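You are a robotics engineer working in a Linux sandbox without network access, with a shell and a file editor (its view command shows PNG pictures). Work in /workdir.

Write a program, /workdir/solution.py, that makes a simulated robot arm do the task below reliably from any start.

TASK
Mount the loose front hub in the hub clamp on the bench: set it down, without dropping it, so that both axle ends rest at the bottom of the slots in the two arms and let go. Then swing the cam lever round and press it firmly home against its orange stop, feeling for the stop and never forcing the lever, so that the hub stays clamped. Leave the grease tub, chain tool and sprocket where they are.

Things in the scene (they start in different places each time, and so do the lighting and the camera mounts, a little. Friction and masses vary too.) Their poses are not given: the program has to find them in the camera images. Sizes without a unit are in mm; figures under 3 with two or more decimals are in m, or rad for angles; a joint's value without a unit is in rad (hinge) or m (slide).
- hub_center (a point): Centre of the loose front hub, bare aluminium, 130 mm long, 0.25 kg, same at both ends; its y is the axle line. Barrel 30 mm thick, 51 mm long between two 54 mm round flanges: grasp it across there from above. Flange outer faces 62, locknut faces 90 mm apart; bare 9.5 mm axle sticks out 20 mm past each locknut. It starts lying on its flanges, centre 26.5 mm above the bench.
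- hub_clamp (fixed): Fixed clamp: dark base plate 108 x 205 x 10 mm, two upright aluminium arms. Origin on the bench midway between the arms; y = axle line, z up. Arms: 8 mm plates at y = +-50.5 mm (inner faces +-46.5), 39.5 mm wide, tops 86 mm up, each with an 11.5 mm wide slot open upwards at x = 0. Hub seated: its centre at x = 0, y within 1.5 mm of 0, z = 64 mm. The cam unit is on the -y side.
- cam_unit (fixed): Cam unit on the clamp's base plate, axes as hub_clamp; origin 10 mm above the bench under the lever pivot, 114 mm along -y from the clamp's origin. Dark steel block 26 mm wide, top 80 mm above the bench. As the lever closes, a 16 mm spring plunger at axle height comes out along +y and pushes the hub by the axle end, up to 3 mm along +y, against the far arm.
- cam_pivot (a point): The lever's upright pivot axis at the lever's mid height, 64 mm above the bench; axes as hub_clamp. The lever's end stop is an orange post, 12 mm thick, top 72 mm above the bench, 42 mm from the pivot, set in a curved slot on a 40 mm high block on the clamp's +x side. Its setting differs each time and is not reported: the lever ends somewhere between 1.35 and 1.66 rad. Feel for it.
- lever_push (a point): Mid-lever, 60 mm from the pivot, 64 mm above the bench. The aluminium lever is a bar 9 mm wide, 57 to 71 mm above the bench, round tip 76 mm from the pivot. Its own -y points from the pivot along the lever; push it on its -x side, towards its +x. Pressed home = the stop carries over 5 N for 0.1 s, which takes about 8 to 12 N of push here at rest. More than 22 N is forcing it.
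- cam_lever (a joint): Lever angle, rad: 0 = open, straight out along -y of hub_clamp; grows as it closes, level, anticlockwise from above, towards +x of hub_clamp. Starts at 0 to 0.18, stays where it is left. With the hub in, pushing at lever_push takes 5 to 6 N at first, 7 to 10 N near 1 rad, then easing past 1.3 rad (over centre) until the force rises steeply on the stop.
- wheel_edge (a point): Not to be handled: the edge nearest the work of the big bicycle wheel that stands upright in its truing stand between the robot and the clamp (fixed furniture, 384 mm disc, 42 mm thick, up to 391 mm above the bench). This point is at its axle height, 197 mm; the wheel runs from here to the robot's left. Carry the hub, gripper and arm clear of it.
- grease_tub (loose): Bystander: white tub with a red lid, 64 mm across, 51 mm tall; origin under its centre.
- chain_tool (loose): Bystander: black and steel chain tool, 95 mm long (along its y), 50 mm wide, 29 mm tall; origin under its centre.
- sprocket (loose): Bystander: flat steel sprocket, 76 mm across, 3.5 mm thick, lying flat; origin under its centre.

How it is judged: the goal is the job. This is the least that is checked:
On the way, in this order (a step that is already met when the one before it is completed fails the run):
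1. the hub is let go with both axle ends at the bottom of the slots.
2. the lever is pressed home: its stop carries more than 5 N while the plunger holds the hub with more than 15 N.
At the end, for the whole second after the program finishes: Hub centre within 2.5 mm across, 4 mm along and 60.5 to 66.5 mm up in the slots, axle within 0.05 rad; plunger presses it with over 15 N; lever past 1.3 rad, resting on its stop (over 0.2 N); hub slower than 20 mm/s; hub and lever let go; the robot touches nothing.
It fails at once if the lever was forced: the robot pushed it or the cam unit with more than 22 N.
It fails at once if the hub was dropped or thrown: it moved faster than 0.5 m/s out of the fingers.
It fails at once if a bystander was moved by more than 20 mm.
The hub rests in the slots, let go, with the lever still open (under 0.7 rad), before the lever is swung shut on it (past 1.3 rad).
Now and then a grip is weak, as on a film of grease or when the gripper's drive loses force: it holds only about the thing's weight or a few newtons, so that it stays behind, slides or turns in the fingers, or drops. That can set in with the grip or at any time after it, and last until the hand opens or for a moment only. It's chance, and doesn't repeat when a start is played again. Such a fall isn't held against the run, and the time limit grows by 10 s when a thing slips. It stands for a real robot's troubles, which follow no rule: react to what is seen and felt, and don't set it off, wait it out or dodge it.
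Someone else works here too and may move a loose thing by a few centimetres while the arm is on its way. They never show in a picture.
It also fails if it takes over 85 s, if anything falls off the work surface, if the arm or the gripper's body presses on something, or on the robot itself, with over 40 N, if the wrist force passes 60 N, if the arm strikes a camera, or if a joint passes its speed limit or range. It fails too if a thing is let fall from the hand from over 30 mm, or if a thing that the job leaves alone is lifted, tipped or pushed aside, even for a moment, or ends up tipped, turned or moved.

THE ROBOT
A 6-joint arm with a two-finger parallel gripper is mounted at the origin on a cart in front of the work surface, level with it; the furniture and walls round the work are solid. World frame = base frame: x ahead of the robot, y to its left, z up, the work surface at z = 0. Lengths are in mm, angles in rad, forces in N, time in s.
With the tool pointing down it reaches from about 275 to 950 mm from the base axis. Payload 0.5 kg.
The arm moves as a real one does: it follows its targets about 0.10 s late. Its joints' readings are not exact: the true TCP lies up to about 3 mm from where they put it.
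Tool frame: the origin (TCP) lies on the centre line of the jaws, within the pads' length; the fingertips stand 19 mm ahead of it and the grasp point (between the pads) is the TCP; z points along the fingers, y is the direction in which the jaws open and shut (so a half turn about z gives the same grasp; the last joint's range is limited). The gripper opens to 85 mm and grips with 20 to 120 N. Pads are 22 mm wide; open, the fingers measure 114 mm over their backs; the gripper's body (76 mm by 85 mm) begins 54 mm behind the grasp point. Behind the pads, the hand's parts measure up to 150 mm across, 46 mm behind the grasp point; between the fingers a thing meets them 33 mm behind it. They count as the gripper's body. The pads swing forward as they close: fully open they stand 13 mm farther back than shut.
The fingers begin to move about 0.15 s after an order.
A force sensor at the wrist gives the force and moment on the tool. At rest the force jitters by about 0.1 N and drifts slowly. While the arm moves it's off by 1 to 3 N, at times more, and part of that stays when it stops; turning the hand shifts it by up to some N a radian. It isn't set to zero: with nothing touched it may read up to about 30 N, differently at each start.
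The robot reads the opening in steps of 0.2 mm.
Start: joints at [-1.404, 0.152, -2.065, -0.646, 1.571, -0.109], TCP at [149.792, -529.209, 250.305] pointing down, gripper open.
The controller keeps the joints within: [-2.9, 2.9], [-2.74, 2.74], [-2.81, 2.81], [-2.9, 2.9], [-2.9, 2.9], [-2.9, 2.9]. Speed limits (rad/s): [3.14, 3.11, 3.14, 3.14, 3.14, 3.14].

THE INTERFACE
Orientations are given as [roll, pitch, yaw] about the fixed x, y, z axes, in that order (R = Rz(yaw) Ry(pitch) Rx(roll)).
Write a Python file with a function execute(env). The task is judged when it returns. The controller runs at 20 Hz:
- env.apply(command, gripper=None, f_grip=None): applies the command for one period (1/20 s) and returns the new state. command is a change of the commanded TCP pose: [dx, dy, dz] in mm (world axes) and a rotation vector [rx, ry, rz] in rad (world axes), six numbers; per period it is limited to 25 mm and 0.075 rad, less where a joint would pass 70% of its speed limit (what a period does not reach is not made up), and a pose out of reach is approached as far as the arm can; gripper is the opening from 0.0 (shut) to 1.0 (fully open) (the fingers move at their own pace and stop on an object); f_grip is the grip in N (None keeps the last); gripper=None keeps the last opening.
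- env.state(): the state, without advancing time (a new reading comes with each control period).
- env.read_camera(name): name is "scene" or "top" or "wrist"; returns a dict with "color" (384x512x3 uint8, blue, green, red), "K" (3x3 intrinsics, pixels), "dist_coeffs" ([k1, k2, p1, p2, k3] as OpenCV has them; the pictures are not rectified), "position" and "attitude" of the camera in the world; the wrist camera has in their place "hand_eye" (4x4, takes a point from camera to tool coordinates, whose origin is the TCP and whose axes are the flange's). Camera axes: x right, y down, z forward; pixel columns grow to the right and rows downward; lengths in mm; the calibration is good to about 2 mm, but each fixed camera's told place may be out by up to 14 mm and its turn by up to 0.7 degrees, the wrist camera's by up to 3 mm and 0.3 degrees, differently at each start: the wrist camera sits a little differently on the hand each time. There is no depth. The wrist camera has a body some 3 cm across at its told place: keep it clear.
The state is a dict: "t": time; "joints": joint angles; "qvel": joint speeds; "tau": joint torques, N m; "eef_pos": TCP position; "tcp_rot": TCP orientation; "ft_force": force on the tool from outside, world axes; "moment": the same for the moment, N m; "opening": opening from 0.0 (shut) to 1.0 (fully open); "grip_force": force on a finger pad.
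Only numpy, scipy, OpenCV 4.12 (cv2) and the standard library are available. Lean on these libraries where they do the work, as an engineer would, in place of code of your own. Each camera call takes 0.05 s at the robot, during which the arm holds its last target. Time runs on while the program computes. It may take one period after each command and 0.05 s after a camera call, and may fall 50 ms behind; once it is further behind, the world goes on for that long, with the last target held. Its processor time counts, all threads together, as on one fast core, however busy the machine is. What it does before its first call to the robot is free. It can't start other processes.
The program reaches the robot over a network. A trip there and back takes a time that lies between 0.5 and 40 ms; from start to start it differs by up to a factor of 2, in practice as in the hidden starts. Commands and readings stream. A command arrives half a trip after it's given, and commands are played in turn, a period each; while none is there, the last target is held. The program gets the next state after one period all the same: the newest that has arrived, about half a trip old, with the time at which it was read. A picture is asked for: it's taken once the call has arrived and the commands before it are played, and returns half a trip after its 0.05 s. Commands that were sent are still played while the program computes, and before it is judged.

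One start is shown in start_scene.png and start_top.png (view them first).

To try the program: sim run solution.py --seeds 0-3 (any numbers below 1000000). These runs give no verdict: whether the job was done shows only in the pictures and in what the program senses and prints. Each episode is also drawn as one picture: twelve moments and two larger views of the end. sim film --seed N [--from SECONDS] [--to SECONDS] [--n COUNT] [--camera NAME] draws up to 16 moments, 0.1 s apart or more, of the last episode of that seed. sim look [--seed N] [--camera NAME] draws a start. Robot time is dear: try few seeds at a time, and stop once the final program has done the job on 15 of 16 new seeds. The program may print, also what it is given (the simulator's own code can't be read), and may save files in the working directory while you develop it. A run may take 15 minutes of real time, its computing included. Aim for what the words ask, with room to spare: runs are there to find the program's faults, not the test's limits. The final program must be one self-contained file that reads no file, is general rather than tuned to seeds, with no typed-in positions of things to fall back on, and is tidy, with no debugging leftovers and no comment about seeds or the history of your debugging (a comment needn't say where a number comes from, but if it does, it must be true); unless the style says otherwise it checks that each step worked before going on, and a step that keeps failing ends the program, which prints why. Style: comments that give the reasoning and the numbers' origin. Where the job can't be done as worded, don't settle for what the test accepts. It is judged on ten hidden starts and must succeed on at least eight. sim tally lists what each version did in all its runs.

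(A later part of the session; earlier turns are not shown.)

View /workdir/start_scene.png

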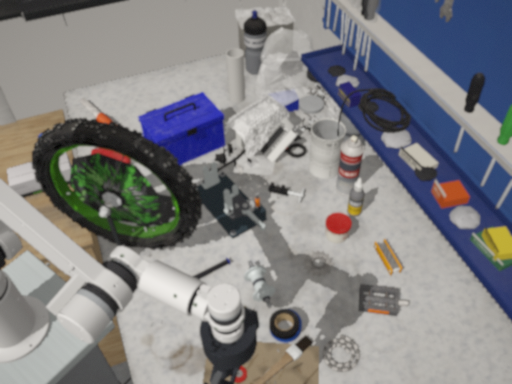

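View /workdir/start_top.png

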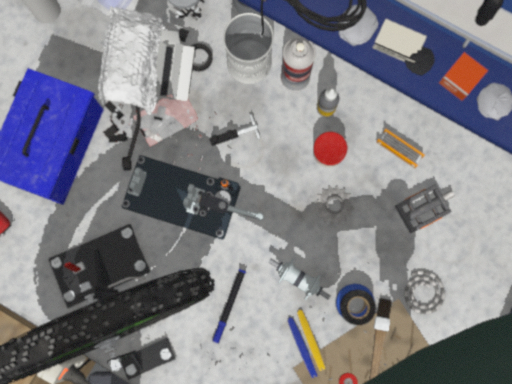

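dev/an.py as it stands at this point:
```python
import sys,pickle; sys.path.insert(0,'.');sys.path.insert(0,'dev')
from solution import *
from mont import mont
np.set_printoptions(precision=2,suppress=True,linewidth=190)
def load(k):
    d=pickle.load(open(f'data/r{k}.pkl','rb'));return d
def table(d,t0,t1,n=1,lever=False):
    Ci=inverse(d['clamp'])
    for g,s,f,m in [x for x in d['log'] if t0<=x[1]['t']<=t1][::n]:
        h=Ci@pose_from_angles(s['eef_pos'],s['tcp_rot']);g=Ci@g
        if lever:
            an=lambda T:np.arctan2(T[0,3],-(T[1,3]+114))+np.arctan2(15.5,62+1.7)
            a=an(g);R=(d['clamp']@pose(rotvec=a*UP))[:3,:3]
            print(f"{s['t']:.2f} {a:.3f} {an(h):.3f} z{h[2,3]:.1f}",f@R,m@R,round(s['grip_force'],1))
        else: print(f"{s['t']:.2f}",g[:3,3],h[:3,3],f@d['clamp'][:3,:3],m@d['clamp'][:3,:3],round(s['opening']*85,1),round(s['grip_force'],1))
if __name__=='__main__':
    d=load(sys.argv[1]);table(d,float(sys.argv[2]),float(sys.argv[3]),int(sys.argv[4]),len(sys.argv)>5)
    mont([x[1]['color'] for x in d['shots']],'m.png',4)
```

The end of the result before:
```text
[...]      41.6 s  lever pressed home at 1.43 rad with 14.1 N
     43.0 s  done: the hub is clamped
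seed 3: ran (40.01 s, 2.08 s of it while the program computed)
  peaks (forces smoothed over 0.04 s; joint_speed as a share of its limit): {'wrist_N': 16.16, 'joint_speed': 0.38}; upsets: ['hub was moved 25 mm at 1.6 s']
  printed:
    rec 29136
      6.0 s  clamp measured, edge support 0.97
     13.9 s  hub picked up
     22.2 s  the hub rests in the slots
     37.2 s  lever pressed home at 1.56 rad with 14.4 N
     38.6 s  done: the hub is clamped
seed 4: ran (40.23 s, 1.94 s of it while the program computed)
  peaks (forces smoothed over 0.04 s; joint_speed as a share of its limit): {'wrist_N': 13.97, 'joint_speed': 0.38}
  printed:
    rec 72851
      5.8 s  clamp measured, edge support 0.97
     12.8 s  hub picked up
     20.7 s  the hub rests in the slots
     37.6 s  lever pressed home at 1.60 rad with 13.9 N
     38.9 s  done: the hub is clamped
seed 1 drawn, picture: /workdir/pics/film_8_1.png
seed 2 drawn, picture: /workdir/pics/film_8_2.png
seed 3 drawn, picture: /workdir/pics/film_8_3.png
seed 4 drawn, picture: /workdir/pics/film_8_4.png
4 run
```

```bash
cd /workdir; cat > dev/fits.py <<'E'
from an import *
for k in sys.argv[1:]:
    d=load(k);print(k,'wheel',d['wheel'][:2,3],heading(d['wheel'][:,0]),'clamp',d['clamp'][:3,3],heading(d['clamp'][:,0]));print('\n'.join(d['fits']))
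    c=[(wheel_clearance(pose_from_angles(s['eef_pos'],s['tcp_rot']),d['wheel']),s['t']) for g,s,f,m in d['log'][::2]];print('min clearance',min(c))
E
python3 dev/fits.py 9017 2416; python3 dev/an.py 2416 0 0 1; cp m.png m2.png;  python3 dev/an.py 9017 10 16 2
```

View /workdir/m.png

View /workdir/m2.png

```text
9017 wheel [ 400.77 -214.32] 0.3638458847015013 clamp [ 564.71 -100.02    0.52] -0.20992049955341666
3.5 clamp 0.92 clampframe [1.35 0.88 0.87] [ 0.008  1.    -0.   ] hand [ -27.55   96.87 -127.87] [-1.     0.007  0.005]
5.8 clamp 0.89 clampframe [ 0.22 -2.23  0.52] [-0.002  1.    -0.   ] hand [  64.05   13.11 -119.8 ] [-0.002  1.    -0.003]
5.8 hub 0.55 clampframe [275.61  -3.55  25.64] [-1.     0.02  -0.003] hand [275.61  -3.55  25.64] [-1.     0.02  -0.003]
5.8 hub 0.88 clampframe [-109.32 -266.3    25.86] [-0.213 -0.977 -0.003] hand [-109.32 -266.3    25.86] [-0.213 -0.977 -0.003]
9.4 hub 0.90 clampframe [ -96.98 -280.52   25.05] [-0.219 -0.976 -0.01 ] hand [   0.3    -4.07 -100.8 ] [-0.006 -1.    -0.006]
10.8 hub 0.99 clampframe [ -97.04 -280.64   25.44] [-0.215 -0.977  0.   ] hand [  1.35  -0.45 -48.16] [ 0.005 -1.     0.012]
12.2 hub 0.98 clampframe [ -96.94 -280.61   25.57] [-0.213 -0.977 -0.001] hand [0.71 0.32 0.01] [ 0.007 -1.     0.009]
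12.8 hub 0.97 clampframe [ -97.37 -280.62   25.49] [0.219 0.976 0.005] hand [-0.39  0.47 -0.51] [-0.001  1.    -0.005]
13.8 hub 0.97 clampframe [ -97.64 -279.97   32.47] [0.22  0.976 0.01 ] hand [ -0.37   0.74 -13.29] [-0.     1.    -0.001]
16.5 hub 0.95 clampframe [ -97.52 -281.59   25.61] [-0.22  -0.976 -0.001] hand [  1.45  -1.66 -64.39] [-0.001 -1.     0.011]
17.7 hub 0.86 clampframe [ -97.73 -281.27   24.9 ] [-0.219 -0.976 -0.01 ] hand [  -0.11    1.63 -102.21] [ 0.003 -1.    -0.009]
19.0 hub 0.97 clampframe [ -97.92 -281.46   25.38] [-0.218 -0.976  0.001] hand [  0.7   -0.83 -48.28] [ 0.    -1.     0.012]
20.5 hub 1.00 clampframe [ -97.67 -281.41   25.62] [-0.217 -0.976 -0.003] hand [1.03 0.11 0.26] [ 0.002 -1.     0.008]
21.1 hub 1.00 clampframe [ -98.3  -281.39   25.42] [0.218 0.976 0.005] hand [-0.47  0.3  -0.48] [-0.001  1.    -0.005]
22.0 hub 1.00 clampframe [ -98.57 -281.21   45.32] [0.218 0.976 0.004] hand [-0.45  0.28 -0.51] [-0.001  1.    -0.007]
24.1 hub 0.86 clampframe [ -1.33  -0.77 127.29] [-0.002  1.    -0.005] hand [-0.41  0.15 -0.56] [-0.001  1.    -0.013]
25.3 hub 0.80 clampframe [-0.42  0.8  98.8 ] [-0.002  1.    -0.002] hand [-0.4   0.11 -0.57] [-0.001  1.    -0.016]
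28.0 hub 0.66 clampframe [ 0.45 -0.22 62.79] [-0.006  1.    -0.011] hand [-0.45 -0.11 -0.67] [-0.    1.   -0.03]
28.0 hub 0.54 clampframe [-0.72 -3.64 60.59] [-0.081  0.989 -0.124] hand [-0.16 -3.57 -3.08] [ 0.001  0.986 -0.164]
29.9 hub 0.75 clampframe [ 0.26  0.01 62.81] [-0.006  1.    -0.005] hand [ -0.25  -0.67 -49.18] [-0.003  1.    -0.024]
45.5 hub 0.72 clampframe [-0.01  0.61 62.52] [-0.001  1.    -0.005] hand [ 28.12  15.66 -67.96] [ 0.001  1.    -0.006]
min clearance (np.float64(20.763234054663926), 2.45)
2416 wheel [ 398.08 -216.63] 0.3705946670418031 clamp [ 554.75 -132.96    0.27] -0.4714759388581537
3.4 clamp 0.89 clampframe [-0.43 -0.56  0.64] [-0.021  1.    -0.   ] hand [ -29.08   75.57 -142.49] [-1.     0.007  0.005]
5.7 clamp 0.91 clampframe [1.04 0.43 0.27] [-0.  1. -0.] hand [  64.6    15.63 -120.01] [-0.001  1.    -0.002]
5.7 hub 0.51 clampframe [ -21.59 -273.36   26.18] [-0.301 -0.954 -0.001] hand [ -21.59 -273.36   26.18] [-0.301 -0.954 -0.001]
8.5 hub 0.67 clampframe [-311.47  -68.08   27.64] [-0.03  -1.    -0.008] hand [  33.15 -164.   -320.3 ] [ 0.999 -0.022 -0.024]
8.5 hub 0.63 clampframe [-301.72  -69.28   32.94] [ 0.108 -0.993  0.037] hand [  34.36 -158.94 -310.42] [0.994 0.067 0.091]
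11.4 hub 0.57 clampframe [-282.48  -78.36   25.  ] [-0.696 -0.718 -0.015] hand [-104.7  -256.48 -291.45] [ 0.938 -0.333 -0.093]
11.4 hub 0.67 clampframe [-247.26 -325.46   26.43] [ 0.324 -0.946 -0.003] hand [ 106.97 -132.18 -246.23] [0.734 0.645 0.213]
11.4 hub 0.90 clampframe [  -6.65 -280.76   25.51] [-0.087 -0.996  0.013] hand [ -31.1    62.28 -191.31] [0.946 0.298 0.13 ]
14.1 hub 0.94 clampframe [  -6.43 -280.86   24.45] [-0.09  -0.996 -0.016] hand [  -0.35    0.69 -103.55] [-0.002 -1.    -0.028]
15.4 hub 0.99 clampframe [  -6.37 -281.34   24.89] [-0.09  -0.996 -0.005] hand [  0.61  -0.45 -49.57] [ 0.001 -1.     0.014]
16.9 hub 0.95 clampframe [  -6.3  -281.44   24.95] [-0.088 -0.996 -0.007] hand [-0.1   0.55 -1.63] [ 0.003 -1.     0.011]
17.4 hub 0.97 clampframe [  -6.06 -281.56   24.91] [0.09  0.996 0.01 ] hand [-0.46  0.55 -2.06] [-0.     1.    -0.007]
18.4 hub 1.00 clampframe [  -6.29 -281.49   44.83] [0.091 0.996 0.01 ] hand [-0.45  0.55 -2.1 ] [-0.     1.    -0.008]
20.3 hub 0.89 clampframe [ -0.31  -0.84 129.12] [-0.003  1.    -0.006] hand [-0.47  0.39 -2.19] [ 0.001  1.    -0.016]
21.4 hub 0.80 clampframe [  0.36   0.01 100.48] [-0.001  1.     0.001] hand [-0.47  0.43 -2.09] [ 0.     1.    -0.018]
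24.5 hub 0.64 clampframe [-0.07  0.49 62.46] [-0.005  1.    -0.003] hand [-0.52  0.25 -2.25] [-0.001  1.    -0.025]
24.5 hub 0.58 clampframe [-2.34 -4.2  58.63] [-0.082  0.99  -0.118] hand [-0.25 -4.53 -6.6 ] [ 0.     0.987 -0.163]
26.4 hub 0.83 clampframe [-0.32  0.62 62.21] [-0.003  1.     0.001] hand [ -0.86   1.9  -51.77] [-0.003  1.    -0.02 ]
43.0 hub 0.87 clampframe [-0.41  1.03 62.06] [0.009 1.    0.012] hand [ 28.21  15.99 -68.24] [-0.001  1.     0.017]
min clearance (np.float64(12.16511098206675), 29.1667)
10.01 [ -96.58 -279.4    95.6 ] [ -96.29 -278.23  106.33] [-0.34  0.06  0.06] [-11.51 321.46   3.84] 52.0 0.0
10.11 [ -96.91 -280.45   82.9 ] [ -97.27 -278.87   92.24] [0.78 0.74 0.61] [-126.6   526.54   10.96] 52.0 0.0
10.21 [ -97.09 -280.99   76.28] [ -97.9  -279.61   79.93] [-0.29 -0.17  0.73] [ 26.75 330.72   6.66] 52.0 0.0
10.31 [ -97.09 -281.01   76.05] [ -98.56 -279.88   73.44] [ 0.64 -0.21  0.19] [ 34.12 494.94   1.39] 52.0 0.0
10.41 [ -97.09 -281.01   76.05] [ -98.2  -280.33   73.47] [0.18 0.11 0.37] [-18.34 424.55  16.32] 52.0 0.0
10.51 [ -97.09 -281.01   76.05] [ -98.18 -280.39   73.51] [0.13 0.13 0.26] [-21.89 406.01  13.21] 52.0 0.0
10.61 [ -97.09 -281.01   76.05] [ -98.17 -280.42   73.52] [0.16 0.09 0.11] [-14.83 410.66  14.22] 52.0 0.0
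10.81 [ -97.09 -281.01   76.05] [ -98.11 -280.55   73.88] [-0.17  0.01 -0.22] [  0.69 -32.91   2.01] 52.0 0.0
10.91 [ -97.09 -281.     74.74] [ -97.9  -280.7    74.34] [-0.05  0.15  0.21] [-26.48  -6.96   4.68] 52.0 0.0
11.01 [ -97.09 -280.98   71.68] [ -97.21 -281.19   75.  ] [-0.05  0.21  0.31] [-29.58   0.7    1.03] 52.0 0.0
11.11 [ -97.08 -280.95   66.86] [ -96.52 -281.67   73.65] [-0.48 -0.06  0.58] [  9.83 -82.2    2.94] 52.0 0.0
11.21 [ -97.08 -280.9    60.3 ] [ -96.78 -281.52   67.63] [ 0.09 -0.33 -0.18] [64.05 21.83  2.21] 52.0 0.0
11.31 [ -97.07 -280.84   53.3 ] [ -97.28 -281.14   59.51] [0.33 0.23 0.41] [-33.4   65.61  -0.44] 52.0 0.0
11.41 [ -97.06 -280.79   46.3 ] [ -97.78 -280.79   51.39] [ 0.3   0.38 -0.09] [-63.7   61.52   2.45] 52.0 0.0
11.51 [ -97.06 -280.74   39.3 ] [ -98.22 -280.48   43.92] [ 0.3  -0.31 -0.27] [55.71 49.75  1.29] 52.0 0.0
11.61 [ -97.05 -280.7    33.46] [ -98.71 -280.06   36.78] [-0.16 -0.43  0.03] [ 75.4  -26.34   5.58] 52.0 0.0
11.71 [ -97.05 -280.67   29.37] [ -99.32 -279.63   30.71] [-0.31 -0.86 -0.24] [150.38 -47.59  -2.71] 52.0 0.0
11.81 [ -97.04 -280.65   27.03] [ -99.21 -279.72   26.95] [ 0.24 -0.14 -0.16] [19.16 49.65  3.33] 52.0 0.0
11.91 [ -97.04 -280.64   26.44] [ -98.49 -280.23   25.44] [-0.38 -0.27  0.16] [ 46.11 -66.54  -3.1 ] 52.0 0.0
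12.01 [ -97.04 -280.64   26.44] [ -98.01 -280.56   25.36] [ 0.16 -0.26  0.01] [41.02 24.22  5.05] 52.0 0.0
12.11 [ -97.04 -280.64   26.44] [ -97.81 -280.71   25.49] [ 0.04 -0.15  0.06] [25.33 11.96  0.  ] 52.0 0.0
12.30 [ -97.04 -280.64   26.44] [ -97.69 -280.8    25.57] [ 0.   -0.11 -0.04] [19.73 10.43  1.72] 52.0 0.0
12.40 [ -97.04 -280.64   26.44] [ -97.65 -280.82   25.59] [ 0.07 -0.28 -0.02] [44.72 19.37  3.87] 52.0 0.0
12.50 [ -97.04 -280.64   26.44] [ -97.62 -280.85   25.62] [ 0.05 -0.27  0.11] [44.52 -2.32 -1.43] 45.0 0.0
12.60 [ -97.04 -280.64   26.44] [ -97.48 -280.88   25.69] [-0.03 -0.21  0.03] [37.71 -0.08  5.82] 30.1 0.2
12.70 [ -97.04 -280.64   26.44] [ -97.08 -281.17   26.  ] [-0.84  0.67  1.96] [ 19.48 -27.48  11.62] 27.9 78.6
12.90 [ -97.04 -280.64   26.44] [ -97.19 -281.11   25.9 ] [-0.33  0.43  1.11] [  3.33 -11.62  -0.22] 29.1 25.4
13.00 [ -97.04 -280.64   28.32] [ -97.12 -281.15   25.96] [-0.06  0.04 -0.06] [  0.7  -45.2   -1.96] 29.6 6.6
13.10 [ -97.04 -280.64   32.69] [ -97.96 -280.57   25.61] [-0.13 -0.32  0.76] [ -6.64 -53.23   2.01] 29.6 6.3
13.20 [ -97.05 -280.65   37.69] [ -97.74 -280.73   29.74] [-0.54  0.37 -0.78] [-63.35 -66.77   6.87] 29.6 5.8
13.30 [ -97.05 -280.65   42.69] [ -96.57 -281.53   36.89] [ 0.57  0.95 -0.49] [-159.1   112.45    4.07] 29.6 5.1
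13.40 [ -97.05 -280.65   45.82] [ -96.12 -281.87   42.78] [ 0.25 -0.12 -2.99] [21.85 70.88  6.85] 27.0 83.0
13.50 [ -97.05 -280.65   46.44] [ -96.38 -281.69   45.89] [-0.06 -0.69 -2.11] [109.44 -13.7    9.1 ] 27.0 83.0
13.60 [ -97.05 -280.65   46.44] [ -97.   -281.24   46.05] [-0.02  0.07 -2.27] [-11.97   7.47  -3.8 ] 27.0 83.0
13.70 [ -97.05 -280.65   46.44] [ -97.39 -280.98   45.8 ] [ 0.13 -0.   -2.95] [ 2.01 37.61 -1.66] 27.0 83.0
14.07 [ -97.05 -280.65   46.19] [ -97.58 -280.83   45.67] [ 0.02 -0.06 -2.97] [-0.28 14.11  3.57] 27.0 83.0
14.17 [ -97.05 -280.65   44.94] [ -97.58 -280.84   45.68] [ 0.03 -0.05 -2.89] [ 5.6  13.56  2.19] 27.0 83.0
14.27 [ -97.05 -280.65   42.69] [ -97.33 -280.77   45.59] [ 0.02 -0.11 -2.82] [11.41 10.97 -4.65] 27.0 83.0
14.37 [ -97.05 -280.65   39.44] [ -97.15 -280.71   43.38] [-0.16 -0.06 -2.21] [ -2.35 -24.45   0.7 ] 27.0 83.0
14.47 [ -97.05 -280.65   35.44] [ -97.71 -280.32   38.82] [-0.38 -0.16 -2.79] [ 24.36 -62.57   3.3 ] 27.0 83.0
14.57 [ -97.04 -280.64   31.69] [ -95.1  -281.91   38.15] [-6.22  5.36 27.86] [35.59 34.28 -4.7 ] 27.0 87.6
14.67 [ -97.04 -280.64   31.69] [ -92.99 -283.1    38.08] [-6.94  7.22 42.14] [165.37 252.04  -6.76] 27.0 88.2
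14.77 [ -97.04 -280.64   31.69] [ -92.62 -283.3    38.11] [-6.74  6.55 42.  ] [253.17 241.76  -1.42] 27.0 88.0
14.87 [ -97.04 -280.64   31.69] [ -92.61 -283.3    38.11] [-6.28  6.13 40.43] [254.3  230.35   9.8 ] 27.0 88.0
14.97 [ -97.04 -280.64   31.69] [ -94.17 -282.33   35.99] [-0.96  2.52 28.67] [ 88.01 -29.56  13.47] 34.0 0.0
15.07 [ -97.04 -280.64   31.69] [ -95.94 -281.09   32.34] [ 0.27 -0.82  0.28] [149.63  40.47  -4.25] 48.9 0.0
15.17 [ -97.04 -280.64   31.69] [ -96.43 -280.74   31.31] [-0.34 -0.38 -0.21] [ 64.53 -46.1   -4.2 ] 52.0 0.0
15.27 [ -97.04 -280.64   31.69] [ -96.64 -280.6    31.12] [-0.17 -0.25 -0.17] [ 41.14 -28.34  -1.21] 52.0 0.0
15.37 [ -97.05 -280.67   34.5 ] [ -97.32 -280.12   30.59] [-0.05  0.02 -0.39] [-0.57 -2.23  0.64] 52.0 0.0
15.47 [ -97.07 -280.74   41.07] [ -98.7  -279.15   30.76] [ 0.34 -0.35 -0.11] [63.22 65.53 -6.13] 52.0 0.0
15.57 [ -97.09 -280.84   51.38] [ -98.75 -279.11   37.84] [-0.35  0.42 -0.66] [-78.74 -49.86  -4.04] 52.0 0.0
15.67 [ -97.12 -280.97   65.44] [ -97.91 -279.69   50.55] [-0.52 -0.33 -0.75] [ 51.74 -86.89   3.58] 52.0 0.0
15.77 [ -97.15 -281.09   77.63] [ -97.27 -280.15   65.49] [-0.41  0.23 -0.96] [-46.4  -71.97   4.86] 52.0 0.0
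15.87 [ -97.17 -281.17   86.06] [ -97.14 -280.25   78.11] [-0.27 -0.3  -0.96] [ 39.06 -47.53   5.07] 52.0 0.0
15.97 [ -97.18 -281.22   90.75] [ -97.55 -279.95   85.95] [ 0.37  0.01 -0.1 ] [-3.21 73.35  9.79] 52.0 0.0
```

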